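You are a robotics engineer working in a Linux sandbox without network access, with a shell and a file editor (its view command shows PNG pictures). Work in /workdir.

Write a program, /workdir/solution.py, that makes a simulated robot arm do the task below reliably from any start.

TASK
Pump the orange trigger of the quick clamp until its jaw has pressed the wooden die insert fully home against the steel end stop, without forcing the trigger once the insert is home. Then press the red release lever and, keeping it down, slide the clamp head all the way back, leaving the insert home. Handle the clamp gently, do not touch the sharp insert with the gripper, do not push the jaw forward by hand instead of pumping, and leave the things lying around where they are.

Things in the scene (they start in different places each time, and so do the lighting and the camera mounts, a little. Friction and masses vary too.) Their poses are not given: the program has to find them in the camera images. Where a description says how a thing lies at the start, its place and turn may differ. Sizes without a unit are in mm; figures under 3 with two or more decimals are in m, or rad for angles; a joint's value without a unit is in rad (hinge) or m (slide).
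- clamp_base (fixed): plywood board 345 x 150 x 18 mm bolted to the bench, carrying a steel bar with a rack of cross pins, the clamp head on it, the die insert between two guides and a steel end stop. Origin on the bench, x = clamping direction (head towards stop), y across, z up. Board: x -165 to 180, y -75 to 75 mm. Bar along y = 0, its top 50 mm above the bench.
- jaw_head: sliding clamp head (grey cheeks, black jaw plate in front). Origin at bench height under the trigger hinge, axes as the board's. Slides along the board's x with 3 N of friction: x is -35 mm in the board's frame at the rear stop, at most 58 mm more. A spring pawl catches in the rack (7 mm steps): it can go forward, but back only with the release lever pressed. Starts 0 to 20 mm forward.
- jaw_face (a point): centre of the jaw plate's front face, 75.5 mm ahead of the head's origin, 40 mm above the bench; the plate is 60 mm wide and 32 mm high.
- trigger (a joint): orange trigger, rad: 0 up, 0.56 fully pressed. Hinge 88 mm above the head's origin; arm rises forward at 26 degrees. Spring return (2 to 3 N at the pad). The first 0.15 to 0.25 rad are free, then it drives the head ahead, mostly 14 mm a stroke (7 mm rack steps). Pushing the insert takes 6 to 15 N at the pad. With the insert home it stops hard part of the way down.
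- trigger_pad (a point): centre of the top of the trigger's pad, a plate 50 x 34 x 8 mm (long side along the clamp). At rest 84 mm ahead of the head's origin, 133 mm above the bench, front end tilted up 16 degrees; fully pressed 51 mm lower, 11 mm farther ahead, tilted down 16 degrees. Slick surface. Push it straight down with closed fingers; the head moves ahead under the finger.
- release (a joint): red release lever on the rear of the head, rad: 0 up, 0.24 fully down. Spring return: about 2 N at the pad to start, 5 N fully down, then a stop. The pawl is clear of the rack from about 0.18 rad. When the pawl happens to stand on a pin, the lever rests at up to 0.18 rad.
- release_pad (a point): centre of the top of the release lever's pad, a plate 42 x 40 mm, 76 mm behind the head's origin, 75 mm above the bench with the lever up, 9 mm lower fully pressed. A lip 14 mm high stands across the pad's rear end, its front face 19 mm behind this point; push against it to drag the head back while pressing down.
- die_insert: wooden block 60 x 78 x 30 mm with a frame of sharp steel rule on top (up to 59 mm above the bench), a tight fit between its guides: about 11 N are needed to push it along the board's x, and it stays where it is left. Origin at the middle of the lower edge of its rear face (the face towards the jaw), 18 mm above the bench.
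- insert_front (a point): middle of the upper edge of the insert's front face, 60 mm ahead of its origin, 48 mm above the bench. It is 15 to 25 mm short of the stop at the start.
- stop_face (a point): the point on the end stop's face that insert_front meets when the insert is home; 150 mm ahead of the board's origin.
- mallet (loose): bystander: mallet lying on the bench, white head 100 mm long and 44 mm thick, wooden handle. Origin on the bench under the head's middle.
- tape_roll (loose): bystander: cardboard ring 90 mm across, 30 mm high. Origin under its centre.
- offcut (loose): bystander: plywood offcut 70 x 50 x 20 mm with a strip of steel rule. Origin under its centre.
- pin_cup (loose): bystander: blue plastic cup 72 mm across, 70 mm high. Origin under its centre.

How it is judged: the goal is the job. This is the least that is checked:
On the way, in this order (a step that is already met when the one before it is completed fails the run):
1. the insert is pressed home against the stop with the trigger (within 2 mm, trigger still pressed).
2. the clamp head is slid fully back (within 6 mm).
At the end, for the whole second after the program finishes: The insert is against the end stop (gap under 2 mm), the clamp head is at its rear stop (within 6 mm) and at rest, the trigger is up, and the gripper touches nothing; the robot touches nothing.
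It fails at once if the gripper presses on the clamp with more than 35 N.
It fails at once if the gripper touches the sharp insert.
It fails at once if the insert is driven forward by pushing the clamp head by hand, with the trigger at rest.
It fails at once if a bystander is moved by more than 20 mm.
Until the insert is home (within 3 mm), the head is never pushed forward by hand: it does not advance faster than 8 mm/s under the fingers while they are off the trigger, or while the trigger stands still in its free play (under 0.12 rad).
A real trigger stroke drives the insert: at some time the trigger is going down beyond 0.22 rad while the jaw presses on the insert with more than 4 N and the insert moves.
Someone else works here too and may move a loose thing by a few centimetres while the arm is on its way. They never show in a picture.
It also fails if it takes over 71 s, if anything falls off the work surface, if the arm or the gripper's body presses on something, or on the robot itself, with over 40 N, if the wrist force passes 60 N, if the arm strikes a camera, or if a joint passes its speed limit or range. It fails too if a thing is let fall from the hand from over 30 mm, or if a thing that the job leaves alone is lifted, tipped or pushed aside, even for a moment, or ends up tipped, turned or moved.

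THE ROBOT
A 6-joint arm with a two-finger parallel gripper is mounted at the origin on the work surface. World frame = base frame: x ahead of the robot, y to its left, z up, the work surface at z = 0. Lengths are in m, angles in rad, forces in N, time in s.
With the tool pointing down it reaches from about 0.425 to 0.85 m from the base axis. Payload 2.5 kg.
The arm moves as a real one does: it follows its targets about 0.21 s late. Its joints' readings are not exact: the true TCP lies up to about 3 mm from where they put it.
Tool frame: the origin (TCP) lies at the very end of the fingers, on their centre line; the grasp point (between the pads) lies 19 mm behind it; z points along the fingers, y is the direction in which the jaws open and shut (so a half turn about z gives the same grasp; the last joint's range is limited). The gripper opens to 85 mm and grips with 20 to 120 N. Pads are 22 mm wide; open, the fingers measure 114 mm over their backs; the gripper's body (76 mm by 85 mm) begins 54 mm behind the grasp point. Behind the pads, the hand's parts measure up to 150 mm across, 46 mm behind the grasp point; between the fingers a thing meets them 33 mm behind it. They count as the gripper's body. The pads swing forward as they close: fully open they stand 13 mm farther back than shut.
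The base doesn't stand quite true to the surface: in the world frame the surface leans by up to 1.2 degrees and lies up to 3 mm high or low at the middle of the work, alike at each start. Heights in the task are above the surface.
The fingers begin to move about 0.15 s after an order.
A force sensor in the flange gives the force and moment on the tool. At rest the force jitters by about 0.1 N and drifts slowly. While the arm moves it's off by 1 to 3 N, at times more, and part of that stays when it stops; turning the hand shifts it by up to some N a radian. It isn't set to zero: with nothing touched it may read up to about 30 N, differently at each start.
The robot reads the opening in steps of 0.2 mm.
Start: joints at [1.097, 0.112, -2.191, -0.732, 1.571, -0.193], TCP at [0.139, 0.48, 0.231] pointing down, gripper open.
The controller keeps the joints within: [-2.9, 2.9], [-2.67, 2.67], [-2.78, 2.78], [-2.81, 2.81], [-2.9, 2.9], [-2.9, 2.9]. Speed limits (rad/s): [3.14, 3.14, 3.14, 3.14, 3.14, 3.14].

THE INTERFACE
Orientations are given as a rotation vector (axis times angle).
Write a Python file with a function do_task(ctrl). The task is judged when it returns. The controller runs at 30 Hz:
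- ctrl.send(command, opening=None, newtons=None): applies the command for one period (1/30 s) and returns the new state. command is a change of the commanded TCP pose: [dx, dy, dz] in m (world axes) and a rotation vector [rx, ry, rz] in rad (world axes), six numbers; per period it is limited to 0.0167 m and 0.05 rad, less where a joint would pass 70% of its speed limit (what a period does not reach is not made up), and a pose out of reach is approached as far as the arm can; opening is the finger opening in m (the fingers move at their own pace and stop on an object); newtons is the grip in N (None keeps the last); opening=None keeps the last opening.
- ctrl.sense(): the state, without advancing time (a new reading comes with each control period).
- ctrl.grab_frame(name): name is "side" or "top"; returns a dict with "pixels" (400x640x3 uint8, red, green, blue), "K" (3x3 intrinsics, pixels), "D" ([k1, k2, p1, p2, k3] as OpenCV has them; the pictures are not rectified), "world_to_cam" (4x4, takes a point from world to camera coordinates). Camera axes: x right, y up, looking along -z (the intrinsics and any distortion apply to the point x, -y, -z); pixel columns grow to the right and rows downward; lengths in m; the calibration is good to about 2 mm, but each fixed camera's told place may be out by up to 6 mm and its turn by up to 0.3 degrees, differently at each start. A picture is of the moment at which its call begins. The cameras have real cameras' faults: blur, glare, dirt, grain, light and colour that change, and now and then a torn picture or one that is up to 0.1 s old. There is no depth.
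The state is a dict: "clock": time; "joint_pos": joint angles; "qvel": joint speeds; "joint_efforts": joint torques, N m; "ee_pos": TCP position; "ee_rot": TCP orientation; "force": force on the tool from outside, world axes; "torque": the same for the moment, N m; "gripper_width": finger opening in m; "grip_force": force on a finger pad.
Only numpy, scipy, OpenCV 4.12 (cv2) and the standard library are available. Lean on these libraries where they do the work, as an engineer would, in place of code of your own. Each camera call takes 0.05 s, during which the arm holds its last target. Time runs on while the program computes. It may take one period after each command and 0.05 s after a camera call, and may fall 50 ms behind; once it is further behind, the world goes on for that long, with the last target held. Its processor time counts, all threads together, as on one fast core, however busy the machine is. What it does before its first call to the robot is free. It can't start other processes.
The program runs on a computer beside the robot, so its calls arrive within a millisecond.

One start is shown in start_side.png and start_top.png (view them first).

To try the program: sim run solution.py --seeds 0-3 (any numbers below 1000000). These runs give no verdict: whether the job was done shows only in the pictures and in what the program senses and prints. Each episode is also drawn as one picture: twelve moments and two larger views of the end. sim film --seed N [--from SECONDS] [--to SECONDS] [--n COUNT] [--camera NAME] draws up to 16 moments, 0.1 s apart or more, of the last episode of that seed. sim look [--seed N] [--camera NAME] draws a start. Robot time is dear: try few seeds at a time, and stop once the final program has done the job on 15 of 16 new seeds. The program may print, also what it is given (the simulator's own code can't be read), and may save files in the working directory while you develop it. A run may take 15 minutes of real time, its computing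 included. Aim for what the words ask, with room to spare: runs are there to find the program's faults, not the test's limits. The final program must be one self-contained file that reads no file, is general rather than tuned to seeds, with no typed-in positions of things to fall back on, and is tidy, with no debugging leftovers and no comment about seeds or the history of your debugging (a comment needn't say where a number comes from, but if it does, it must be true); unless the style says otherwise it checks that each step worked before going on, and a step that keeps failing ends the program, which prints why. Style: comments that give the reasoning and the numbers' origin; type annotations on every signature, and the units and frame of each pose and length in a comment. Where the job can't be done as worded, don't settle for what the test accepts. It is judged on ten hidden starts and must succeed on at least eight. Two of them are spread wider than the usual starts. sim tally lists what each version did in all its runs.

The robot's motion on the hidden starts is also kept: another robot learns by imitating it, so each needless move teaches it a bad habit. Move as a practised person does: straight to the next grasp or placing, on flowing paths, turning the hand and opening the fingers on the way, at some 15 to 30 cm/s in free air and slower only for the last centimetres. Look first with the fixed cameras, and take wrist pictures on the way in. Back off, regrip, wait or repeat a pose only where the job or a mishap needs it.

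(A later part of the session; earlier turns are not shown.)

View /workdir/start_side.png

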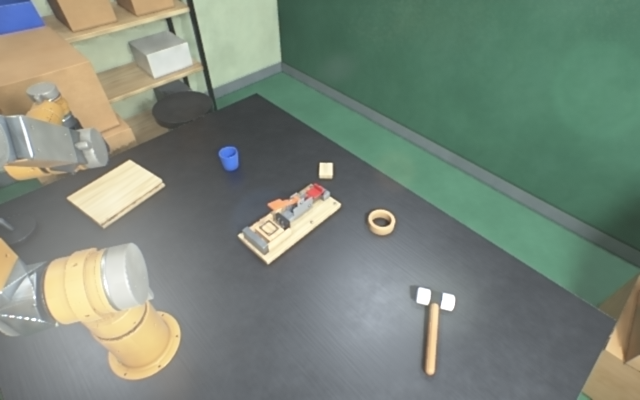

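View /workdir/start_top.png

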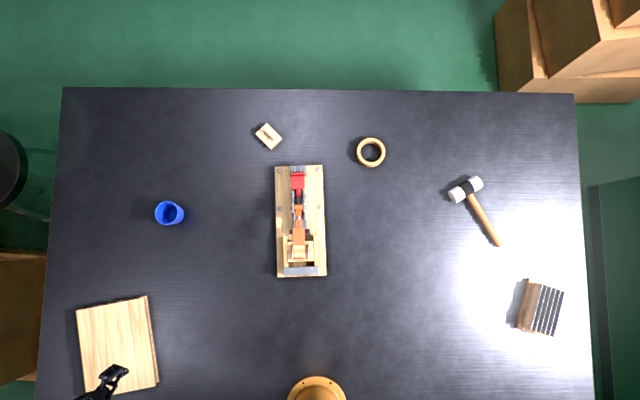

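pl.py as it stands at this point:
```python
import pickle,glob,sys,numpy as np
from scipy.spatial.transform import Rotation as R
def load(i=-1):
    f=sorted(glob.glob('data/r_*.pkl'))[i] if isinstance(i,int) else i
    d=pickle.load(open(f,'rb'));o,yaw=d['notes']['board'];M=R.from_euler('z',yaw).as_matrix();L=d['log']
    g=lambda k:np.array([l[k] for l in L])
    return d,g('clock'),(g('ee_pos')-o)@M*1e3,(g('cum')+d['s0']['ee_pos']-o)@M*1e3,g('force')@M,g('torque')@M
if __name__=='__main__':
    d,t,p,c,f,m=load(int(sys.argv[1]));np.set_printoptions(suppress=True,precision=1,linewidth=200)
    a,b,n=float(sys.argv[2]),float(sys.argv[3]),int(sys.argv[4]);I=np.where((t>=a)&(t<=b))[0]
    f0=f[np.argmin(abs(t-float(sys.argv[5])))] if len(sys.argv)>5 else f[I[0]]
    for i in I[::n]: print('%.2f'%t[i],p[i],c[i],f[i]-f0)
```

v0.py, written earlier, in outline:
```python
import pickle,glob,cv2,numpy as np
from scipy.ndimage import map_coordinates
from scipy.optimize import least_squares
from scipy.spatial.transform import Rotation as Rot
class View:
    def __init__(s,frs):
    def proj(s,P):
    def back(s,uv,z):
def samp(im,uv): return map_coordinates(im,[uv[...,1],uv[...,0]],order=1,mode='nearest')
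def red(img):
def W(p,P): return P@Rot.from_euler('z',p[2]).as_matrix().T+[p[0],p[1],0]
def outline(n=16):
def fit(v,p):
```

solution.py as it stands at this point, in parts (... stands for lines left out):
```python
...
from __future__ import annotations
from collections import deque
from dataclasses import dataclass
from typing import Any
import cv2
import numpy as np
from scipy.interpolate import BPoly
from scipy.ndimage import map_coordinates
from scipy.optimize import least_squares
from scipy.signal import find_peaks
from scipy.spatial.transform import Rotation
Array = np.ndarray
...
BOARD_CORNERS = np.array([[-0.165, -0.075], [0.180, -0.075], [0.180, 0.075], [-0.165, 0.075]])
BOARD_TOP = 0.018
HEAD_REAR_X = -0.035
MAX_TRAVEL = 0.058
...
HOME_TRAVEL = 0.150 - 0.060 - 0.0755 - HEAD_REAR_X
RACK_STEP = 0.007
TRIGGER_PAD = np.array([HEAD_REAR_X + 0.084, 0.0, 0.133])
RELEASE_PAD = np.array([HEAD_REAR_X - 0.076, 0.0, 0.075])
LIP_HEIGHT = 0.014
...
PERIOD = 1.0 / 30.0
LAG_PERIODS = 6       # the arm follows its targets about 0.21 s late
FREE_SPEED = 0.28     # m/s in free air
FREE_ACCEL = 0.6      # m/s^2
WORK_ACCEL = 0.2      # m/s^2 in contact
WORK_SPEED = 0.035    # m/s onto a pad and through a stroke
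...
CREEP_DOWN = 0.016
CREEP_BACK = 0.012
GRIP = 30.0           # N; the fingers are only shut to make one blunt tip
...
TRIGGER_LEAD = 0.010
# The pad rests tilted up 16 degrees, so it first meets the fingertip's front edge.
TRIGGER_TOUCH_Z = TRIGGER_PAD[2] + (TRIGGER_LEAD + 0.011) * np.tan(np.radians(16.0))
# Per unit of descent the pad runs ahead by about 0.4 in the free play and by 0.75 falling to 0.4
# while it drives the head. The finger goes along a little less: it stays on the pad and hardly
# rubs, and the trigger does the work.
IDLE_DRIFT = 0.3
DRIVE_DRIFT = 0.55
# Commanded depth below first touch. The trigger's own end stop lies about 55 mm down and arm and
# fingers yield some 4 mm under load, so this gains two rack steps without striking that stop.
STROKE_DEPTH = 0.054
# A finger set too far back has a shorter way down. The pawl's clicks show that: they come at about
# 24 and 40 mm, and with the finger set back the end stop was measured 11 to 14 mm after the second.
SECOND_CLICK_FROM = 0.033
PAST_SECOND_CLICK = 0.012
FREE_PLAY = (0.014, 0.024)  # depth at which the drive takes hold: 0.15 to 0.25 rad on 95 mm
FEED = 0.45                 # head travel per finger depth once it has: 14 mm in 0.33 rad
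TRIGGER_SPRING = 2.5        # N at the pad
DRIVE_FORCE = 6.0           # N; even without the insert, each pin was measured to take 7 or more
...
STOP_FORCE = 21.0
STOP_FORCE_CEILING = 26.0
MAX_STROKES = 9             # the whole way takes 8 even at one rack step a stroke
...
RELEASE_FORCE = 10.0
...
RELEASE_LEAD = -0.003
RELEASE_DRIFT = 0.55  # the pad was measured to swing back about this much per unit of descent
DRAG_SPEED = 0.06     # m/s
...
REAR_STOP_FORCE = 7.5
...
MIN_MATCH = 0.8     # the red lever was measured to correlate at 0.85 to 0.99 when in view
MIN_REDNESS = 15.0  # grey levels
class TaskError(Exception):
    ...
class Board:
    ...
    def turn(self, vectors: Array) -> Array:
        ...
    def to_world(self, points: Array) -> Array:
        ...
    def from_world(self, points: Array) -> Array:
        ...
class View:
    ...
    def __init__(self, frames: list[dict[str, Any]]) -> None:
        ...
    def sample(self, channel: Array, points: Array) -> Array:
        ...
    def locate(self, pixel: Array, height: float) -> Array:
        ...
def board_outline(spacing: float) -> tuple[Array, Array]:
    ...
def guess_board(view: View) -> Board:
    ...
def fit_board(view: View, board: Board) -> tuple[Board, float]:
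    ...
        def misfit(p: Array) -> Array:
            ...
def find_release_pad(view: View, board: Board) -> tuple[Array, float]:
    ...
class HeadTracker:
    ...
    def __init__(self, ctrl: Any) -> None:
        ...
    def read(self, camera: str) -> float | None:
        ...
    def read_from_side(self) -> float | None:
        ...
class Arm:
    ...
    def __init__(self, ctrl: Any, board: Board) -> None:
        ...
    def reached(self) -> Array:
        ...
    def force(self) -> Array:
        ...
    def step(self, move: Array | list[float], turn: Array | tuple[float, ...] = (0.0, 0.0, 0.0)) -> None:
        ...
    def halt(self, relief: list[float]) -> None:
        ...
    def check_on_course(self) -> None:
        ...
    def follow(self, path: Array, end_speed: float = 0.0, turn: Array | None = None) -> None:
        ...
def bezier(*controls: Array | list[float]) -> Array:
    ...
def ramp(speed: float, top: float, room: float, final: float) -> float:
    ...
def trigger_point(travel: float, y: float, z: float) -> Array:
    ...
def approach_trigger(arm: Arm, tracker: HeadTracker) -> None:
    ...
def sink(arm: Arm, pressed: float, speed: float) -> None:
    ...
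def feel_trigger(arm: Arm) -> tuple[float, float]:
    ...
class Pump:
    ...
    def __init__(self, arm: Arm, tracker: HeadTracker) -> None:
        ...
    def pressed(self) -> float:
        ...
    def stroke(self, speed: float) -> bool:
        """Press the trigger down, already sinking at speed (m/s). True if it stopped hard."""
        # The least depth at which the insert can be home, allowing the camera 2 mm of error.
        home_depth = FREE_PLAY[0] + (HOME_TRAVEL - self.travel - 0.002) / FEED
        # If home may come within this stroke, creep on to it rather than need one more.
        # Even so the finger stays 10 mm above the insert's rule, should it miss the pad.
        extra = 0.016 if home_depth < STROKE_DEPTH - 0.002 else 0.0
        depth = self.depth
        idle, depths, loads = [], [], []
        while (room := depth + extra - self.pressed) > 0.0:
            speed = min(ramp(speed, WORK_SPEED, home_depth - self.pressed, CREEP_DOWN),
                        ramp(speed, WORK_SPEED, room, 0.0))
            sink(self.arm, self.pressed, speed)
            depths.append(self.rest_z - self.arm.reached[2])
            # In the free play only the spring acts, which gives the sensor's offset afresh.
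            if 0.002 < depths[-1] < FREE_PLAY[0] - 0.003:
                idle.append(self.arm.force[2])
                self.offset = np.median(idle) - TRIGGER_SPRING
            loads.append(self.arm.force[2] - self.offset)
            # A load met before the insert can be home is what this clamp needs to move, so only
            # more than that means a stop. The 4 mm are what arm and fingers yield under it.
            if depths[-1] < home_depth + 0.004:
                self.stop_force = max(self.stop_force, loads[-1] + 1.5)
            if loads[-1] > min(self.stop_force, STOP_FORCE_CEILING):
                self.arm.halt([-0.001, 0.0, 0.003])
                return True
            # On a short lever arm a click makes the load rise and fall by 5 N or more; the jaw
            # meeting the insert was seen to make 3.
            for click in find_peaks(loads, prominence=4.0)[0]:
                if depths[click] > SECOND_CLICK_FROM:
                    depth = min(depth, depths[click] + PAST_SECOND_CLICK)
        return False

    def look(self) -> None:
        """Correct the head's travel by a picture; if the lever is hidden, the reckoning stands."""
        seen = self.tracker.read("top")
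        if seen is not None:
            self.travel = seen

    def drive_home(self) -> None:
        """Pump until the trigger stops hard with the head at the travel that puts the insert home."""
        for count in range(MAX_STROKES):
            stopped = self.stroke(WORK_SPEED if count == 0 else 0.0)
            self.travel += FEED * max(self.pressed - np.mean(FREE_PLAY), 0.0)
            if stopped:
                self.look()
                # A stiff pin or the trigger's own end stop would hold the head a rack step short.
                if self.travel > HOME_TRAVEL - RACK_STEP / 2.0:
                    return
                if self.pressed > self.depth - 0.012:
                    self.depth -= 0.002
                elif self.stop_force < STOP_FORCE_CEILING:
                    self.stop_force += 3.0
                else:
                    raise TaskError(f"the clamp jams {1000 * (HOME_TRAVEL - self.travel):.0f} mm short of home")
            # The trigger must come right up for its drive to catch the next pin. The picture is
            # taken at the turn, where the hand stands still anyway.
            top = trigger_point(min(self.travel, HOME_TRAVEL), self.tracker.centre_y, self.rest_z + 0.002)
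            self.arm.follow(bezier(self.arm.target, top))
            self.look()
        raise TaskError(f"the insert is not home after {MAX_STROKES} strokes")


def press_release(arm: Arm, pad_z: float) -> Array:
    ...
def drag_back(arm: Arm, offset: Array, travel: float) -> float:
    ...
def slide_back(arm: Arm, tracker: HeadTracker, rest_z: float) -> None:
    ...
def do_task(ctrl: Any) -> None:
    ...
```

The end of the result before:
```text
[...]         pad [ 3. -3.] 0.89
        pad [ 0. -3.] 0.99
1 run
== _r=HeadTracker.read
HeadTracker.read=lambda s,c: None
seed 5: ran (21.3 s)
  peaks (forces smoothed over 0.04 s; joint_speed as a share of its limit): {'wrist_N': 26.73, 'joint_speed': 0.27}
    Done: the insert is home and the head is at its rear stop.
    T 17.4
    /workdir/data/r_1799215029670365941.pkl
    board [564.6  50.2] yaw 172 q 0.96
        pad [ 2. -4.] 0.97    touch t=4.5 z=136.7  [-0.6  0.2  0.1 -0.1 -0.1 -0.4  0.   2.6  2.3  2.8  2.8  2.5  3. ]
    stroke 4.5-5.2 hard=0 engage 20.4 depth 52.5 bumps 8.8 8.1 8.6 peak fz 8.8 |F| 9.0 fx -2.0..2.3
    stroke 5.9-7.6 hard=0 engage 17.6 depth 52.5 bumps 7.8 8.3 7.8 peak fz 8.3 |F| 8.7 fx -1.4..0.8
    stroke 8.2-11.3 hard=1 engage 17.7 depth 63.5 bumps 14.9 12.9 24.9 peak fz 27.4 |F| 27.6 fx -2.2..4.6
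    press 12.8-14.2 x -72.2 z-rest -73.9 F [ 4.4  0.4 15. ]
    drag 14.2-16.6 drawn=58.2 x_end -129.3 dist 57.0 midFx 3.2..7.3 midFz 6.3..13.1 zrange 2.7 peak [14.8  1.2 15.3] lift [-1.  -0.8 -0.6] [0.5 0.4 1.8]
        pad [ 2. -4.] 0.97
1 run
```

```bash
cd /workdir; cp data/r_1799215029670365941.pkl blind_old.pkl; python3 - <<'E'
s=open('body.py').read()
a=s.index("    def look(self) ->"); b=s.index("                    self.depth -= 0.002")
s=s[:a]+'''    def look(self) -> bool:
        """Correct the head's travel by a picture. False if none shows it and the reckoning stands."""
        seen = self.tracker.read("top")
        if seen is not None:
            self.travel = seen
        return seen is not None

    def drive_home(self) -> None:
        """Pump until the trigger stops hard with the head at the travel that puts the insert home."""
        for count in range(MAX_STROKES):
            stopped = self.stroke(WORK_SPEED if count == 0 else 0.0)
            self.travel += FEED * max(self.pressed - YIELD - np.mean(FREE_PLAY), 0.0)
            if stopped:
                # A stiff pin or the trigger's own end stop would hold the head about a rack step
                # short. Without a picture, only a stop too shallow to be that end stop is believed.
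                deep = self.pressed > self.depth - 0.012
                if self.look():
                    home = self.travel > HOME_TRAVEL - RACK_STEP / 2.0
                else:
                    home = not deep and self.travel > HOME_TRAVEL - RACK_STEP
                if home:
                    return
                if deep:
'''+s[b:]
s=s.replace("The 4 mm are what arm and fingers yield under it.","").replace("more than that means a stop. \n","more than that means a stop.\n").replace("home_depth + 0.004","home_depth + YIELD")
s=s.replace("home_depth < STROKE_DEPTH - 0.002","home_depth < STROKE_DEPTH - YIELD")
open('body.py','w').write(s)
s=open('head.py').read()
s=s.replace("""# Commanded depth below first touch. The trigger's own end stop lies about 55 mm down and arm and
# fingers yield some 4 mm under load, so this gains two rack steps without striking that stop.
""","""YIELD = 0.004  # what arm and fingers give under a stroke's load
# Commanded depth below first touch. The trigger's own end stop lies about 55 mm down, so with the
# yield this gains two rack steps without striking that stop.
""")
open('head.py','w').write(s)
E
cat head.py body.py > solution.py
t(){ (cat solution.py; echo; echo "$1"; cat rec.py) > dev.py; echo "== $1"; sim run dev.py --seeds $2 | tee last.txt | python3 summ.py; }
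t "HeadTracker.read=lambda s,c: None" 5; cp $(grep LOG last.txt | awk '{print $2}') blind_new.pkl
t "RELEASE_LEAD=0.036" 0
t "_p0=press_release;_n=[0]
def press_release(arm,z):
    global RELEASE_FORCE
    _N[0]+=1; RELEASE_FORCE=2.5 if _N[0]==1 else 10.
    return _p0(arm,z)
_N=[0]" 0
python3 - <<'E'
from pl import *
import v0,cv2
r=[]
for fn in ('blind_old.pkl','blind_new.pkl'):
    d=load(fn)[0];o,y=d['notes']['board'];r.append(v0.ortho(v0.View(d['notes']['final']),[o[0],o[1],y],.048,.0004))
cv2.imwrite('z.png',np.vstack(r)[...,::-1])
E
```

View /workdir/z.png

```text
== HeadTracker.read=lambda s,c: None
seed 5: ran (25.07 s)
  peaks (forces smoothed over 0.04 s; joint_speed as a share of its limit): {'wrist_N': 23.44, 'joint_speed': 0.27}
    Done: the insert is home and the head is at its rear stop.
    T 21.1
    /workdir/data/r_1799215091543161523.pkl
    board [564.6  50.2] yaw 172 q 0.96
        pad [ 2. -4.] 0.97    touch t=4.5 z=136.7  [-0.6  0.2  0.1 -0.1 -0.1 -0.4  0.   2.6  2.3  2.8  2.8  2.5  3. ]
    stroke 4.5-5.2 hard=0 engage 20.4 depth 52.5 bumps 8.8 8.1 8.6 peak fz 8.8 |F| 9.0 fx -2.0..2.3
    stroke 5.9-7.6 hard=0 engage 17.7 depth 52.5 bumps 8.1 9.0 7.8 peak fz 9.0 |F| 9.6 fx -1.2..1.7
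    stroke 8.2-10.0 hard=0 engage 18.7 depth 51.6 bumps 14.4 14.8 14.8 peak fz 14.8 |F| 15.6 fx -1.5..4.8
    stroke 10.6-13.2 hard=1 engage 17.4 depth 43.9 bumps 14.4 21.2 23.2 peak fz 24.1 |F| 24.4 fx -1.6..4.4
    stroke 13.8-15.9 hard=1 engage 18.2 depth 26.8 bumps 22.6 0.0 0.0 peak fz 23.5 |F| 24.0 fx -1.7..5.1
    press 17.4-18.8 x -72.2 z-rest -75.6 F [ 3.1  1.1 12.5]
    drag 18.8-20.3 drawn=48.2 x_end -121.0 dist 48.7 midFx 2.7..4.8 midFz 9.0..13.0 zrange 0.3 peak [ 9.4  1.7 14.5] lift [-3.2 -0.8 -1.7] [0.5 1.2 2.7]
        pad [ 2. -4.] 0.97
1 run
== RELEASE_LEAD=0.036
seed 0: ran (22.17 s)
  peaks (forces smoothed over 0.04 s; joint_speed as a share of its limit): {'wrist_N': 34.15, 'joint_speed': 0.25}
    Done: the insert is home and the head is at its rear stop.
    T 18.2
    /workdir/data/r_1799215115067299881.pkl
    board [601.   -0.2] yaw 162 q 0.91
        pad [14. -3.] 0.98        pad [24.  9.] 0.91    touch t=4.7 z=135.5  [-0.3 -0.1  0.3  0.6  0.8  0.1  0.3  1.   2.3  2.5  2.4  1.9  1.8]
    stroke 4.7-5.5 hard=0 engage 19.2 depth 51.9 bumps 8.6 9.9 5.6 peak fz 9.9 |F| 10.2 fx -2.2..2.4
        pad [28. -3.] 0.98    stroke 6.2-8.0 hard=0 engage 18.5 depth 50.8 bumps 12.1 17.8 15.0 peak fz 17.8 |F| 18.8 fx -2.0..5.6
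        pad [43. -3.] 0.98    stroke 8.6-10.9 hard=1 engage 18.5 depth 40.5 bumps 14.7 22.7 0.0 peak fz 22.7 |F| 23.5 fx -1.2..5.7
        pad [49. -3.] 0.98    press 12.3-13.3 x -27.5 z-rest -68.9 F [16.   4.7 16.3]
    drag 13.3-13.3 drawn=-0.7 x_end -27.8 dist 0.2 midFx 11.7..11.7 midFz 10.1..10.1 zrange 0.0 peak [24.8  6.6 25.5] lift [-0.5 -0.3 -1.5] [1.6 1.5 1.6]
        pad [59.  8.] 0.88    press 14.8-15.9 x -36.7 z-rest -68.8 F [ 3.7  1.  13. ]
    drag 15.9-17.4 drawn=47.8 x_end -84.6 dist 47.9 midFx 3.2..4.5 midFz 9.2..12.8 zrange 0.2 peak [14.4  3.3 18. ] lift [-0.3 -1.3 -2.5] [0.8 0.6 0.9]
        pad [7. 8.] 0.91
        pad [ 1. -2.] 0.98
1 run
== _p0=press_release;_n=[0]
def press_release(arm,z):
    global RELEASE_FORCE
    _N[0]+=1; RELEASE_FORCE=2.5 if _N[0]==1 else 10.
    return _p0(arm,z)
_N=[0]
seed 0: ran (22.53 s)
  peaks (forces smoothed over 0.04 s; joint_speed as a share of its limit): {'wrist_N': 23.74, 'joint_speed': 0.28}
    Done: the insert is home and the head is at its rear stop.
    T 18.6
    /workdir/data/r_1799215136938963107.pkl
    board [601.   -0.2] yaw 162 q 0.91
        pad [14. -3.] 0.98        pad [24.  9.] 0.91    touch t=4.7 z=135.5  [-0.3 -0.1  0.3  0.6  0.8  0.1  0.3  1.   2.3  2.5  2.4  1.9  1.8]
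    stroke 4.7-5.5 hard=0 engage 19.2 depth 51.9 bumps 8.6 9.9 5.6 peak fz 9.9 |F| 10.2 fx -2.2..2.4
        pad [28. -3.] 0.98    stroke 6.2-8.0 hard=0 engage 18.5 depth 50.8 bumps 12.1 17.8 15.0 peak fz 17.8 |F| 18.8 fx -2.0..5.6
        pad [43. -3.] 0.98    stroke 8.6-10.9 hard=1 engage 18.5 depth 40.5 bumps 14.7 22.7 0.0 peak fz 22.7 |F| 23.5 fx -1.2..5.7
        pad [49. -3.] 0.98    press 12.4-13.2 x -65.5 z-rest -65.9 F [0.6 0.6 2. ]
    drag 13.2-13.7 drawn=5.2 x_end -72.7 dist 7.2 midFx 1.3..1.3 midFz 1.6..1.6 zrange 0.0 peak [10.3  1.5  2.2] lift [-0.5 -0.9 -1. ] [0.6 0.8 0.7]
        pad [56. 14.] 0.91    press 15.1-16.5 x -79.5 z-rest -75.8 F [ 3.3 -0.2  8.2]
    drag 16.5-17.7 drawn=41.8 x_end -122.7 dist 43.2 midFx 2.9..4.0 midFz 6.7..9.7 zrange 0.2 peak [17.5  1.7 18.5] lift [-2.5 -3.2 -2.1] [0.9 1.4 3. ]
        pad [8. 8.] 0.91
        pad [ 1. -2.] 0.98
1 run
```

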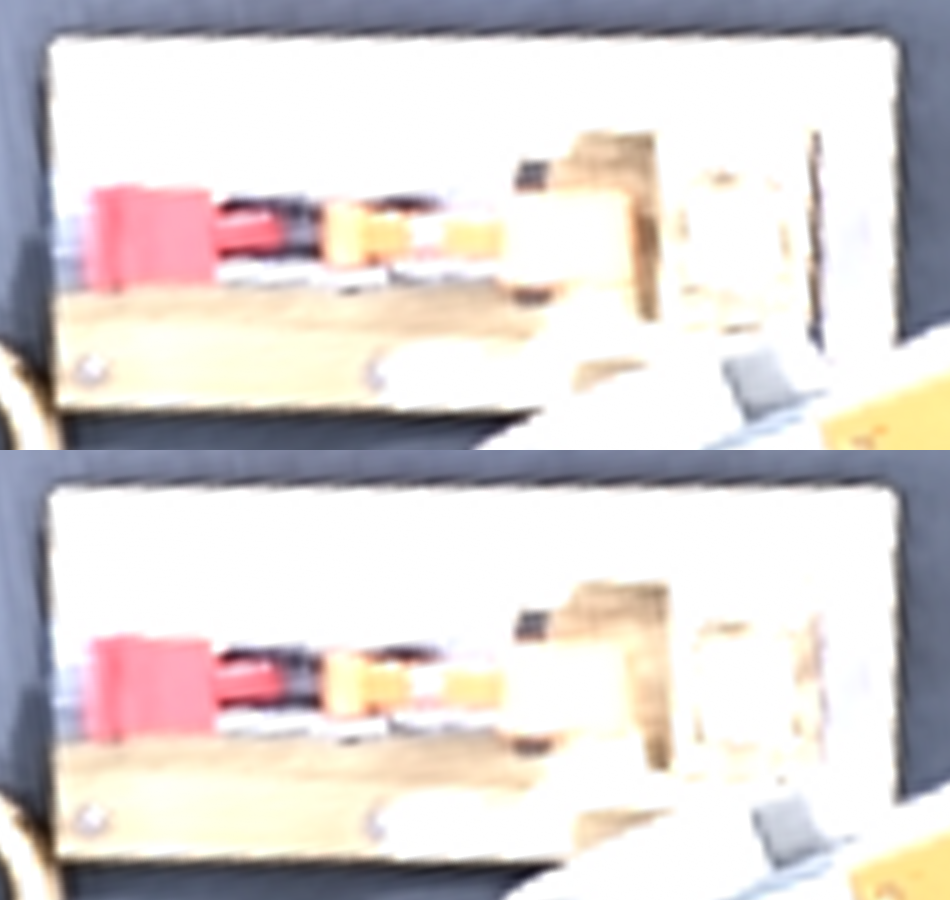

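```bash
cd /workdir; python3 - <<'E'
s=open('body.py').read()
a=s.index("        # If home may come within"); b=s.index("        depth = self.depth\n")
s=s[:a]+s[b:]
s=s.replace("(room := depth + extra - self.pressed)","(room := depth - self.pressed)")
a=s.index("            if stopped:\n"); b=s.index("            # The trigger must come right up")
s=s[:a]+'''            if stopped and self.pressed > self.depth - 0.008:
                # This deep it may be the trigger's own end stop, which leaves the insert only 5 mm
                # short: too little for the camera to be sure. The next stroke settles it.
                self.depth -= 0.002
            elif stopped:
                # A stiff pin would hold the head a rack step short. Reckoning is coarser than a picture.
                allowance = RACK_STEP / 2.0 if self.look() else RACK_STEP
                short = HOME_TRAVEL - self.travel
                if short < allowance:
                    return
                if self.stop_force >= STOP_FORCE_CEILING:
                    raise TaskError(f"the clamp jams {1000 * short:.0f} mm short of home")
                self.stop_force += 3.0
'''+s[b:]
open('body.py','w').write(s)
E
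cat head.py body.py > solution.py; cat solution.py rec.py > dev.py; sim run dev.py --seeds 4,6,11,12,13,14 | tee last.txt | python3 summ.py; sed -n '20,100p;215,520p' solution.py
```

```text
seed 4: ran (20.24 s, 0.06 s of it while the program computed)
  peaks (forces smoothed over 0.04 s; joint_speed as a share of its limit): {'wrist_N': 22.86, 'joint_speed': 0.27}
    Done: the insert is home and the head is at its rear stop.
    T 16.3
    /workdir/data/r_1799215192459926618.pkl
    board [605.4 104.9] yaw 164 q 0.88
        pad [13. -3.] 0.97        pad [16.  2.] 0.87    touch t=4.6 z=135.5  [-0.1  0.8  0.2  0.1  0.7  0.  -0.4  1.2  2.   1.8  1.6  1.7  1.7]
    stroke 4.6-5.3 hard=0 engage 18.3 depth 52.6 bumps 7.8 7.5 8.3 peak fz 8.3 |F| 8.4 fx -2.2..1.0
        pad [29. -3.] 0.96    stroke 6.0-7.7 hard=0 engage 19.5 depth 51.4 bumps 8.7 13.4 14.7 peak fz 14.7 |F| 15.3 fx -1.5..3.1
        pad [44. -3.] 0.96    stroke 8.4-11.0 hard=1 engage 17.5 depth 44.3 bumps 12.8 19.2 22.8 peak fz 23.0 |F| 23.6 fx -1.4..3.1
        pad [51. -3.] 0.97    press 12.6-14.0 x -72.3 z-rest -75.2 F [ 3.1  2.3 13.1]
    drag 14.0-15.4 drawn=47.4 x_end -120.4 dist 48.2 midFx 2.9..4.1 midFz 8.9..12.8 zrange 0.2 peak [ 8.7  3.1 14.4] lift [-2.3 -2.4 -2.1] [1.4 0.9 3.2]
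        pad [1. 4.] 0.85
        pad [ 1. -3.] 0.97
seed 6: ran (19.67 s, 0.05 s of it while the program computed)
  peaks (forces smoothed over 0.04 s; joint_speed as a share of its limit): {'wrist_N': 22.52, 'joint_speed': 0.27}
    Done: the insert is home and the head is at its rear stop.
    T 15.7
    /workdir/data/r_1799215190411960960.pkl
    board [551.3  84.2] yaw 176 q 0.84
        pad [22. -3.] 0.95        pad [17. -5.] 0.87    touch t=4.5 z=136.7  [ 0.3  0.1 -0.5 -0.2 -0.1 -0.1 -0.1  2.   1.1  1.6  1.4  1.   1.1]
    stroke 4.5-5.2 hard=0 engage 18.3 depth 51.5 bumps 8.4 9.4 10.4 peak fz 10.4 |F| 10.6 fx -2.1..2.2
        pad [33. -3.] 0.95    stroke 5.9-7.8 hard=0 engage 16.5 depth 52.1 bumps 14.9 14.9 15.1 peak fz 15.1 |F| 15.4 fx -2.1..3.8
        pad [50. -3.] 0.96    stroke 8.5-10.4 hard=1 engage 17.9 depth 26.9 bumps 22.8 0.0 0.0 peak fz 23.0 |F| 23.3 fx -1.2..4.8
        pad [51. -3.] 0.96    press 11.9-13.4 x -72.5 z-rest -76.3 F [ 2.8  1.3 11. ]
    drag 13.4-14.9 drawn=47.8 x_end -121.2 dist 48.7 midFx 2.9..4.2 midFz 8.5..11.5 zrange 0.3 peak [ 8.9  1.9 14.3] lift [-4.  -1.4 -2. ] [0.7 0.3 2.8]
        pad [-4. -4.] 0.89
        pad [ 2. -3.] 0.97
seed 11: ran (23.03 s, 0.05 s of it while the program computed)
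  peaks (forces smoothed over 0.04 s; joint_speed as a share of its limit): {'wrist_N': 22.65, 'joint_speed': 0.29}
    Done: the insert is home and the head is at its rear stop.
    T 19.1
    /workdir/data/r_1799215197205394255.pkl
    board [592.3 -90.9] yaw 163 q 0.93
        pad [ 0. -4.] 0.97        pad [-8. -3.] 0.93    touch t=5.0 z=137.8  [-0.2 -0.8 -0.8 -0.4  0.  -0.2  0.8  2.1  2.   2.   1.8  1.9  1.8]
    stroke 5.0-5.8 hard=0 engage 11.9 depth 52.0 bumps 8.8 9.4 6.7 peak fz 9.4 |F| 9.8 fx -0.9..2.6
        pad [0. 0.] 0.00        pad [17. -5.] 0.86    stroke 6.6-8.3 hard=0 engage 18.6 depth 51.2 bumps 9.1 15.5 16.6 peak fz 16.6 |F| 17.1 fx -2.5..5.0
        pad [0. 0.] 0.00        pad [32. -5.] 0.70        pad [32. -5.] 0.70        pad [35. -4.] 0.92    stroke 9.2-11.3 hard=0 engage 17.4 depth 51.5 bumps 14.5 14.3 14.1 peak fz 14.5 |F| 14.8 fx -1.3..3.6
        pad [0. 0.] 0.00        pad [0. 0.] 0.00        pad [0. 0.] 0.00        pad [48. -5.] 0.80    stroke 12.1-13.9 hard=1 engage 16.4 depth 26.4 bumps 22.3 0.0 0.0 peak fz 22.9 |F| 23.1 fx -1.2..3.7
        pad [50. -4.] 0.89    press 15.4-16.7 x -71.4 z-rest -73.5 F [ 4.6  0.6 12.4]
    drag 16.7-18.2 drawn=48.2 x_end -120.6 dist 49.1 midFx 2.4..4.8 midFz 8.8..11.6 zrange 0.3 peak [ 9.2  1.8 13.4] lift [-1.6 -1.1 -2.6] [1.4 0.1 2.6]
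        pad [-10.  -6.] 0.93
        pad [ 0. -4.] 0.98
seed 12: ran (22.43 s)
  peaks (forces smoothed over 0.04 s; joint_speed as a share of its limit): {'wrist_N': 23.42, 'joint_speed': 0.25}
    Done: the insert is home and the head is at its rear stop.
    T 18.5
    /workdir/data/r_1799215195237590782.pkl
    board [559.1 140. ] yaw 168 q 0.96
        pad [ 5. -2.] 0.92        pad [14. -1.] 0.90    touch t=4.2 z=135.5  [ 0.1 -0.   0.4  0.4  0.2  0.1  0.3  0.8  2.2  1.6  2.   1.5  1.4]
    stroke 4.2-5.0 hard=0 engage 20.4 depth 52.3 bumps 8.9 9.6 9.6 peak fz 9.6 |F| 10.1 fx -1.9..2.4
        pad [24. -2.] 0.93    stroke 5.7-7.5 hard=0 engage 19.7 depth 51.6 bumps 9.5 10.7 12.8 peak fz 12.8 |F| 13.1 fx -1.7..3.2
        pad [37. -2.] 0.94    stroke 8.1-10.4 hard=0 engage 17.7 depth 52.1 bumps 13.9 14.0 13.8 peak fz 14.0 |F| 14.5 fx -2.3..3.3
        pad [52. -2.] 0.93    stroke 11.1-13.2 hard=1 engage 18.0 depth 27.4 bumps 22.5 0.0 0.0 peak fz 22.9 |F| 23.7 fx -1.8..3.9
        pad [52. -2.] 0.93    press 14.7-16.1 x -71.6 z-rest -76.2 F [ 4.6  2.3 12.5]
    drag 16.1-17.6 drawn=48.2 x_end -121.0 dist 49.4 midFx 3.0..4.0 midFz 8.4..11.5 zrange 0.3 peak [ 9.5  3.2 14.8] lift [-3.6 -3.8 -1.9] [1. 1. 4.]
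        pad [ 7. -1.] 0.89
        pad [ 1. -2.] 0.93
seed 13: ran (22.27 s)
  peaks (forces smoothed over 0.04 s; joint_speed as a share of its limit): {'wrist_N': 22.95, 'joint_speed': 0.28}
    Done: the insert is home and the head is at its rear stop.
    T 18.3
    /workdir/data/r_1799215217602801489.pkl
    board [585.9  70.6] yaw 171 q 1.00
        pad [ 0. -2.] 0.97        pad [10.  8.] 0.90    touch t=4.6 z=134.3  [ 0.2 -0.  -0.6 -1.  -0.2  0.3  0.1  2.   2.2  1.9  1.8  1.6  1.5]
    stroke 4.6-5.4 hard=0 engage 19.2 depth 51.9 bumps 8.5 11.1 5.4 peak fz 11.1 |F| 11.4 fx -2.5..2.4
        pad [13. -3.] 0.97    stroke 6.0-7.8 hard=0 engage 17.6 depth 50.7 bumps 9.2 12.0 6.2 peak fz 12.0 |F| 12.6 fx -1.3..3.2
        pad [28. -3.] 0.98    stroke 8.4-10.2 hard=0 engage 18.4 depth 50.7 bumps 13.0 18.4 14.2 peak fz 18.4 |F| 19.7 fx -2.6..6.8
        pad [43. -3.] 0.97    stroke 10.8-13.1 hard=1 engage 17.6 depth 40.2 bumps 14.1 23.1 0.0 peak fz 23.1 |F| 24.2 fx -1.8..6.4
        pad [50. -2.] 0.98    press 14.6-16.0 x -71.2 z-rest -75.0 F [ 4.3  0.7 12.6]
    drag 16.0-17.5 drawn=48.2 x_end -120.2 dist 48.9 midFx 2.3..4.0 midFz 9.2..11.5 zrange 0.3 peak [10.1  2.2 14.7] lift [-3.4 -0.3 -1. ] [1.2 1.  2.2]
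        pad [11.  8.] 0.90
        pad [ 0. -2.] 0.98
seed 14: ran (20.32 s)
  peaks (forces smoothed over 0.04 s; joint_speed as a share of its limit): {'wrist_N': 22.33, 'joint_speed': 0.29}
    Done: the insert is home and the head is at its rear stop.
    T 16.4
    /workdir/data/r_1799215217418358960.pkl
    board [600.9  26.9] yaw 193 q 0.99
        pad [12. -3.] 0.97        pad [16.  7.] 0.93    touch t=4.8 z=136.7  [ 0.1  0.7  0.4  0.4 -0.3 -0.1 -0.1  1.4  2.3  2.9  2.4  2.   1.6]
    stroke 4.8-5.5 hard=0 engage 18.2 depth 52.2 bumps 7.9 9.0 6.1 peak fz 9.0 |F| 9.2 fx -1.7..1.9
        pad [29. -3.] 0.96    stroke 6.2-8.0 hard=0 engage 18.6 depth 51.3 bumps 8.7 15.5 16.9 peak fz 16.9 |F| 17.7 fx -1.6..5.0
        pad [43. -3.] 0.95    stroke 8.6-11.1 hard=1 engage 16.5 depth 42.6 bumps 13.1 22.6 0.0 peak fz 22.7 |F| 23.2 fx -1.3..3.0
        pad [50. -3.] 0.95    press 12.6-14.1 x -73.1 z-rest -75.9 F [ 2.5 -1.3 11.8]
    drag 14.1-15.5 drawn=47.4 x_end -121.3 dist 48.2 midFx 2.5..4.5 midFz 8.5..11.4 zrange 0.4 peak [ 7.7  1.7 13.7] lift [-2.5 -0.8 -2.5] [1.  2.  2.1]
        pad [4. 8.] 0.93
        pad [ 0. -3.] 0.97
6 run
from scipy.signal import find_peaks
from scipy.spatial.transform import Rotation

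Array = np.ndarray

# ---- The clamp (m, board frame; the head's parts are given at travel 0) ----
BOARD_CORNERS = np.array([[-0.165, -0.075], [0.180, -0.075], [0.180, 0.075], [-0.165, 0.075]])
BOARD_TOP = 0.018
HEAD_REAR_X = -0.035
MAX_TRAVEL = 0.058
# Stop face, less the insert's length, less the jaw's lead on the head: 49.5 mm of travel.
HOME_TRAVEL = 0.150 - 0.060 - 0.0755 - HEAD_REAR_X
RACK_STEP = 0.007
TRIGGER_PAD = np.array([HEAD_REAR_X + 0.084, 0.0, 0.133])
RELEASE_PAD = np.array([HEAD_REAR_X - 0.076, 0.0, 0.075])
LIP_HEIGHT = 0.014

# ---- The arm ----
PERIOD = 1.0 / 30.0
LAG_PERIODS = 6       # the arm follows its targets about 0.21 s late
FREE_SPEED = 0.28     # m/s in free air
FREE_ACCEL = 0.6      # m/s^2
WORK_ACCEL = 0.2      # m/s^2 in contact
WORK_SPEED = 0.035    # m/s onto a pad and through a stroke
# m/s towards a hard stop, so that the lag adds only a few N; the arm is stiffer sideways.
CREEP_DOWN = 0.016
CREEP_BACK = 0.012
GRIP = 30.0           # N; the fingers are only shut to make one blunt tip

# ---- Pumping ----
# The fingertip (22 mm along the clamp) stands ahead of the pad's centre, where the lever arm is
# long and the force low, and still lies well on the 50 mm pad if the camera is 10 mm out.
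TRIGGER_LEAD = 0.010
# The pad rests tilted up 16 degrees, so it first meets the fingertip's front edge.
TRIGGER_TOUCH_Z = TRIGGER_PAD[2] + (TRIGGER_LEAD + 0.011) * np.tan(np.radians(16.0))
# Per unit of descent the pad runs ahead by about 0.4 in the free play and by 0.75 falling to 0.4
# while it drives the head. The finger goes along a little less: it stays on the pad and hardly
# rubs, and the trigger does the work.
IDLE_DRIFT = 0.3
DRIVE_DRIFT = 0.55
YIELD = 0.004  # what arm and fingers give under a stroke's load
# Commanded depth below first touch. The trigger's own end stop lies about 55 mm down, so with the
# yield this gains two rack steps without striking that stop.
STROKE_DEPTH = 0.054
# A finger set too far back has a shorter way down. The pawl's clicks show that: they come at about
# 24 and 40 mm, and with the finger set back the end stop was measured 11 to 14 mm after the second.
SECOND_CLICK_FROM = 0.033
PAST_SECOND_CLICK = 0.012
FREE_PLAY = (0.014, 0.024)  # depth at which the drive takes hold: 0.15 to 0.25 rad on 95 mm
FEED = 0.45                 # head travel per finger depth once it has: 14 mm in 0.33 rad
TRIGGER_SPRING = 2.5        # N at the pad
DRIVE_FORCE = 6.0           # N; even without the insert, each pin was measured to take 7 or more
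# Pushing the insert while the pawl climbs a pin was measured at 12 to 21 N, so a hard stop is only
# believed above that. The ceiling leaves room for the lag under the 35 N that the clamp may take.
STOP_FORCE = 21.0
STOP_FORCE_CEILING = 26.0
MAX_STROKES = 9             # the whole way takes 8 even at one rack step a stroke

# ---- Releasing ----
# The lever needs 5 N at the pad's centre and more at the fingertip's front edge, nearer its hinge.
RELEASE_FORCE = 10.0
# Aiming a little behind the centre leaves the fingertip 5 mm from the lip and far from the hinge.
RELEASE_LEAD = -0.003
RELEASE_DRIFT = 0.55  # the pad was measured to swing back about this much per unit of descent
DRAG_SPEED = 0.06     # m/s
# The head slides with 3 N and the sensor is off by up to 3 N in motion; more is the rear stop.
REAR_STOP_FORCE = 7.5

# ---- Seeing ----
MIN_MATCH = 0.8     # the red lever was measured to correlate at 0.85 to 0.99 when in view
MIN_REDNESS = 15.0  # grey levels


class TaskError(Exception):
    """A step did not work and cannot be put right; the message says why."""


@dataclass
class Board:
    """Pose of the board frame in the world: origin (m) and turn about the vertical (rad)."""
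    origin: Array
    # Boxes (x, y and z range; m from the pad's centre): plate, lip and arm. The thicknesses and
    # the arm's size are estimated from pictures.
    parts = [((-0.021, 0.021), (-0.020, 0.020), (-0.004, 0.0)),
             ((-0.026, -0.019), (-0.020, 0.020), (-0.004, 0.014)),
             ((0.021, 0.044), (-0.007, 0.007), (-0.004, 0.0))]
    half = np.array([50, 36])  # cells from the template's centre to its border
    template = np.zeros(2 * half[::-1] + 1, np.float32)
    for part in parts:
        corners = np.array(np.meshgrid(*part)).reshape(3, -1).T
        on_plane = corners[:, :2] - corners[:, 2:] * (eye[:2] - corners[:, :2]) / (eye[2] - corners[:, 2:])
        cv2.fillConvexPoly(template, cv2.convexHull(np.int32(np.round(on_plane / cell + half))), 1.0)
    template = cv2.GaussianBlur(template, (0, 0), 2.5)

    margin = 22  # cells searched beyond the head's range, for the cameras' errors
    xs = np.arange(-margin - half[0], round(MAX_TRAVEL / cell) + margin + half[0] + 1) * cell
    ys = np.arange(-margin - half[1], margin + half[1] + 1) * cell
    grid = np.stack(np.meshgrid(xs, ys, [0.0]), axis=-1)[:, :, 0] + RELEASE_PAD
    plane = view.sample(view.redness, board.to_world(grid))
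    # The reddest 30 mm square is the pad. With no red in sight, a correlation would mean nothing.
    paint = cv2.blur(plane, (30, 30)).max()
    if paint < MIN_REDNESS:
        return np.zeros(2), 0.0
    # Shade and shine make the paint unevenly red; cutting off the top leaves only its shape.
    plane = np.minimum(plane, 0.7 * paint)
    _, match, _, best = cv2.minMaxLoc(cv2.matchTemplate(plane, template, cv2.TM_CCOEFF_NORMED))
    return (np.array(best) - margin) * cell, match


class HeadTracker:
    """Finds the clamp and from then on reads the head's travel off the red lever."""

    def __init__(self, ctrl: Any) -> None:
        self.ctrl = ctrl
        for _ in range(8):
            top = View([ctrl.grab_frame("top") for _ in range(3)])
            self.board, outline_share = fit_board(top, guess_board(top))
            shift, match = find_release_pad(top, self.board)
            # The head starts 0 to 20 mm forward, on the board's centre line.
            plausible = np.all(np.abs(shift - [0.010, 0.0]) < [0.020, 0.012])
            if plausible and outline_share > 0.5 and match > MIN_MATCH:
                break
        else:
            raise TaskError("the clamp was not found in the top pictures")
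        # Both in m, board frame. The lever's own y takes in the bench's lean; the outline does not.
        self.start_travel, self.centre_y = shift
        # The side camera's placing error and the bench's height shift its readings, so its
        # reading at travel 0 (m) is worked out from the top camera's.
        side = self.read("side")
        self.side_zero = None if side is None else side - self.start_travel

    def read(self, camera: str) -> float | None:
        """The head's travel (m) as this camera sees it; None if the lever is hidden or washed out.
        It reads up to 5 mm short while the pawl stands on a pin and swings the lever back."""
        frames = []
        for _ in range(4):
            frames.append(self.ctrl.grab_frame(camera))
            shift, match = find_release_pad(View(frames), self.board)
            if match > MIN_MATCH:
                return float(shift[0])
        return None

    def read_from_side(self) -> float | None:
        """The head's travel (m) by the zeroed side camera; None if that cannot tell."""
        side = None if self.side_zero is None else self.read("side")
        return None if side is None else side - self.side_zero


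class Arm:
    """Moves the fingertip (TCP) in the board frame, with the fingers shut.

    Positions are commanded ones. They differ from the true ones by a few mm, which is why all
    heights on the clamp are reckoned from where the finger first touched the trigger.
    """

    def __init__(self, ctrl: Any, board: Board) -> None:
        self.ctrl = ctrl
        self.board = board
        self.state = ctrl.sense()
        self.target = board.from_world(np.asarray(self.state["ee_pos"]))  # m, board frame
        self.targets = deque([self.target], maxlen=LAG_PERIODS + 1)

    @property
    def reached(self) -> Array:
        """The target of one lag ago, which is where the arm is now (m, board frame)."""
        return self.targets[0]

    @property
    def force(self) -> Array:
        """Force on the tool (N, board axes), with the sensor's unknown offset still in it."""
        return self.board.from_world(self.board.origin + self.state["force"])

    def step(self, move: Array | list[float], turn: Array | tuple[float, ...] = (0.0, 0.0, 0.0)) -> None:
        """One period: shift the target by move (m, board axes) and turn it (rad, world axes)."""
        self.state = self.ctrl.send([*self.board.turn(np.asarray(move)), *turn], 0.0, GRIP)
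        self.target = self.target + move
        self.targets.append(self.target)

    def halt(self, relief: list[float]) -> None:
        """Take back the motion still under way, and relief (m, board axes) more to ease the force."""
        self.step(self.reached - self.target + relief)

    def check_on_course(self) -> None:
        """In slow motion the arm must be where it was sent; if not, a target was out of its reach."""
        miss = np.linalg.norm((self.board.from_world(np.asarray(self.state["ee_pos"])) - self.reached)[:2])
        if miss > 0.012:
            raise TaskError(f"the arm is {1000 * miss:.0f} mm off its course")

    def follow(self, path: Array, end_speed: float = 0.0, turn: Array | None = None) -> None:
        """Run along a finely sampled path (n, 3; m, board frame) from rest to end_speed (m/s),
        spreading turn (rotation vector, rad, world axes) over it."""
        along = np.append(0.0, np.cumsum(np.linalg.norm(np.diff(path, axis=0), axis=1)))
        heading = np.gradient(path, along, axis=0)
        curvature = np.linalg.norm(np.gradient(heading, along, axis=0), axis=1)
        cap = np.minimum(FREE_SPEED**2, FREE_ACCEL / np.maximum(curvature, 1e-6))
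        cap[0], cap[-1] = 0.0, end_speed**2
        # The fastest speeds from which every cap, behind or ahead, is met within FREE_ACCEL.
        speed = np.sqrt(np.min(cap + 2.0 * FREE_ACCEL * np.abs(along[:, None] - along), axis=1))
        times = np.append(0.0, np.cumsum(2.0 * np.diff(along) / (speed[1:] + speed[:-1])))
        ticks = np.interp(np.linspace(0.0, times[-1], int(times[-1] / PERIOD) + 2), times, along)
        for before, now in zip(ticks, ticks[1:]):
            point = np.array([np.interp(now, along, axis) for axis in path.T])
            self.step(point - self.target, np.zeros(3) if turn is None else turn * (now - before) / along[-1])


def bezier(*controls: Array | list[float]) -> Array:
    """Points (200, 3) on the Bezier curve with these control points, in their frame and units."""
    return BPoly(np.array(controls)[:, None], [0.0, 1.0])(np.linspace(0.0, 1.0, 200))


def ramp(speed: float, top: float, room: float, final: float) -> float:
    """The next speed (m/s) in contact: rising to top, and down to final within room (m)."""
    return min(speed + WORK_ACCEL * PERIOD, top, float(np.sqrt(final**2 + 2.0 * WORK_ACCEL * max(room, 0.0))))


def trigger_point(travel: float, y: float, z: float) -> Array:
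    """Where the finger begins a stroke at this travel (all m, board frame)."""
    return np.array([TRIGGER_PAD[0] + travel + TRIGGER_LEAD, y, z])


def approach_trigger(arm: Arm, tracker: HeadTracker) -> None:
    """Swing over the trigger and curve down towards it, shutting and turning the hand on the way."""
    board = arm.board
    # Bench height and lean and the arm's own error add up to some 10 mm; the rest of the
    # clearance is for reading the force sensor's offset.
    above = trigger_point(tracker.start_travel, tracker.centre_y, TRIGGER_TOUCH_Z + 0.020)
    # The curve is laid out as (radius, bearing, height) about the base: the straight line would
    # pass nearer the base than the arm reaches.
    start, goal = (np.array([np.hypot(x, y), np.arctan2(y, x), z])
                   for x, y, z in board.to_world(np.array([arm.target, above])))
    over = np.append(goal[:2], max(start[2], goal[2] + 0.05))
    radius, bearing, height = bezier(start, (start + over) / 2.0, over, over, goal).T
    path = board.from_world(np.column_stack([radius * np.cos(bearing), radius * np.sin(bearing), height]))
    # Pointing down with the jaws across the clamp, the hand's wide side is clear of the levers. Of
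    # the two such poses, the one with the tool's x facing away from the base keeps the last joint
    # near the middle of its range.
    heading = board.yaw if np.cos(board.yaw - goal[1]) > 0.0 else board.yaw + np.pi
    turn = Rotation.from_euler("xz", [np.pi, heading]) * Rotation.from_rotvec(arm.state["ee_rot"]).inv()
    arm.follow(path, WORK_SPEED, turn.as_rotvec())


def sink(arm: Arm, pressed: float, speed: float) -> None:
    """One period of a stroke at speed (m/s), pressed (m) below the trigger's rest height."""
    drift = np.interp(pressed, [-0.003, 0.0, FREE_PLAY[0], FREE_PLAY[1]], [0.0, IDLE_DRIFT, IDLE_DRIFT, DRIVE_DRIFT])
    arm.step(np.array([drift, 0.0, -1.0]) * speed * PERIOD)


def feel_trigger(arm: Arm) -> tuple[float, float]:
    """Begin the first stroke and go on until the drive takes hold.

    Gives the height of first touch (m, board frame) and the force sensor's vertical offset (N).
    The spring's 2 to 3 N are too near the sensor's wander for a threshold, so the touch is picked
    afterwards, from the whole record of the force.
    """
    heights, forces = [], []
    airborne = 12  # periods that the approach's clearance leaves before any touch
    while len(forces) < airborne or forces[-1] - np.median(forces[:airborne]) < DRIVE_FORCE:
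        if arm.reached[2] < TRIGGER_TOUCH_Z - STROKE_DEPTH:
            raise TaskError("the finger did not meet the trigger")
        sink(arm, TRIGGER_TOUCH_Z - arm.target[2], WORK_SPEED)
        heights.append(arm.reached[2])
        forces.append(arm.force[2])
    arm.check_on_course()
    # Cut off at the spring's least force, the record is a single step; find its best-fitting place.
    record = np.minimum(np.array(forces) - np.median(forces[:airborne]), 2.0)
    touch = min(range(1, len(record)), key=lambda i: i * record[:i].var() + (len(record) - i) * record[i:].var())
    if heights[touch - 1] - heights[-1] < FREE_PLAY[0] / 2.0:
        raise TaskError("the finger met something firm where the trigger should give way")
    return heights[touch - 1], float(np.median(forces[:touch]))


class Pump:
    """Works the trigger. Making one begins the first stroke, from just above the pad."""

    def __init__(self, arm: Arm, tracker: HeadTracker) -> None:
        self.arm = arm
        self.tracker = tracker
        self.travel = tracker.start_travel  # m
        self.depth = STROKE_DEPTH           # m
        self.stop_force = STOP_FORCE        # N
        self.rest_z, self.offset = feel_trigger(arm)  # m, board frame; N

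    @property
    def pressed(self) -> float:
        """How far the finger's target is below the trigger's rest height (m)."""
        return self.rest_z - self.arm.target[2]

    def stroke(self, speed: float) -> bool:
        """Press the trigger down, already sinking at speed (m/s). True if it stopped hard."""
        # The least depth at which the insert can be home, allowing the camera 2 mm of error.
        home_depth = FREE_PLAY[0] + (HOME_TRAVEL - self.travel - 0.002) / FEED
        depth = self.depth
        idle, depths, loads = [], [], []
        while (room := depth - self.pressed) > 0.0:
            speed = min(ramp(speed, WORK_SPEED, home_depth - self.pressed, CREEP_DOWN),
                        ramp(speed, WORK_SPEED, room, 0.0))
            sink(self.arm, self.pressed, speed)
            depths.append(self.rest_z - self.arm.reached[2])
            # In the free play only the spring acts, which gives the sensor's offset afresh.
            if 0.002 < depths[-1] < FREE_PLAY[0] - 0.003:
                idle.append(self.arm.force[2])
                self.offset = np.median(idle) - TRIGGER_SPRING
            loads.append(self.arm.force[2] - self.offset)
            # A load met before the insert can be home is what this clamp needs to move, so only
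            # more than that means a stop.
            if depths[-1] < home_depth + YIELD:
                self.stop_force = max(self.stop_force, loads[-1] + 1.5)
            if loads[-1] > min(self.stop_force, STOP_FORCE_CEILING):
                self.arm.halt([-0.001, 0.0, 0.003])
                return True
            # On a short lever arm a click makes the load rise and fall by 5 N or more; the jaw
            # meeting the insert was seen to make 3.
            for click in find_peaks(loads, prominence=4.0)[0]:
                if depths[click] > SECOND_CLICK_FROM:
                    depth = min(depth, depths[click] + PAST_SECOND_CLICK)
        return False

    def look(self) -> bool:
        """Correct the head's travel by a picture. False if none shows it and the reckoning stands."""
        seen = self.tracker.read("top")
        if seen is not None:
            self.travel = seen
        return seen is not None

    def drive_home(self) -> None:
        """Pump until the trigger stops hard with the head at the travel that puts the insert home."""
        for count in range(MAX_STROKES):
            stopped = self.stroke(WORK_SPEED if count == 0 else 0.0)
            self.travel += FEED * max(self.pressed - YIELD - np.mean(FREE_PLAY), 0.0)
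            if stopped and self.pressed > self.depth - 0.008:
                # This deep it may be the trigger's own end stop, which leaves the insert only 5 mm
                # short: too little for the camera to be sure. The next stroke settles it.
                self.depth -= 0.002
            elif stopped:
                # A stiff pin would hold the head a rack step short. Reckoning is coarser than a picture.
                allowance = RACK_STEP / 2.0 if self.look() else RACK_STEP
                short = HOME_TRAVEL - self.travel
                if short < allowance:
                    return
                if self.stop_force >= STOP_FORCE_CEILING:
                    raise TaskError(f"the clamp jams {1000 * short:.0f} mm short of home")
                self.stop_force += 3.0
            # The trigger must come right up for its drive to catch the next pin. The picture is
            # taken at the turn, where the hand stands still anyway.
            top = trigger_point(min(self.travel, HOME_TRAVEL), self.tracker.centre_y, self.rest_z + 0.002)
            self.arm.follow(bezier(self.arm.target, top))
            self.look()
        raise TaskError(f"the insert is not home after {MAX_STROKES} strokes")


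def press_release(arm: Arm, pad_z: float) -> Array:
    """Sink onto the release pad, expected at height pad_z (m, board frame), and press it to its
    stop. Gives the force sensor's offset (N, board axes)."""
    idle = []
    speed = WORK_SPEED
    while arm.reached[2] > pad_z - 0.020:  # the lever's 9 mm, and room for the height's error
        if arm.reached[2] > pad_z + 0.006:
            idle.append(arm.force)
        offset = np.median(idle, axis=0)
        if arm.force[2] - offset[2] > 0.8 * RELEASE_FORCE:
            arm.halt([0.0, 0.0, -0.001])
            return offset
        speed = ramp(speed, WORK_SPEED, arm.target[2] - pad_z + 0.004, CREEP_DOWN)
        # The pad grips the finger, so the finger follows its swing rather than strain against it.
        arm.step(np.array([-RELEASE_DRIFT if arm.target[2] < pad_z - 0.002 else 0.0, 0.0, -1.0]) * speed * PERIOD)
    raise TaskError("the finger did not meet the release lever")


def drag_back(arm: Arm, offset: Array, travel: float) -> float:
    """Keeping the lever down, draw the head back from travel (m) until it stops; offset is the
    force sensor's (N, board axes). Gives the distance drawn (m)."""
    start_x, speed = arm.target[0], 0.0
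    # The finger may also slip along the pad as far as the lip, by less than the pad's length.
    while (drawn := start_x - arm.target[0]) < travel + 0.035:
        pull, _, push = arm.force - offset
        if pull > REAR_STOP_FORCE:
            arm.halt([0.001, 0.0, 0.001])
            return start_x - arm.target[0]
        speed = ramp(speed, DRAG_SPEED, travel - 0.004 - drawn, CREEP_BACK)
        # 1 mm/s per N on an arm of some 3.5 N/mm is as brisk as its lag allows without ringing.
        rise = 0.001 * (push - RELEASE_FORCE)
        arm.step(np.array([-speed, 0.0, rise]) * PERIOD)
    raise TaskError("the finger lost the release lever before the head met its rear stop")


def slide_back(arm: Arm, tracker: HeadTracker, rest_z: float) -> None:
    """Go over from the trigger to the release lever, slide the head to its rear stop and let go.
```

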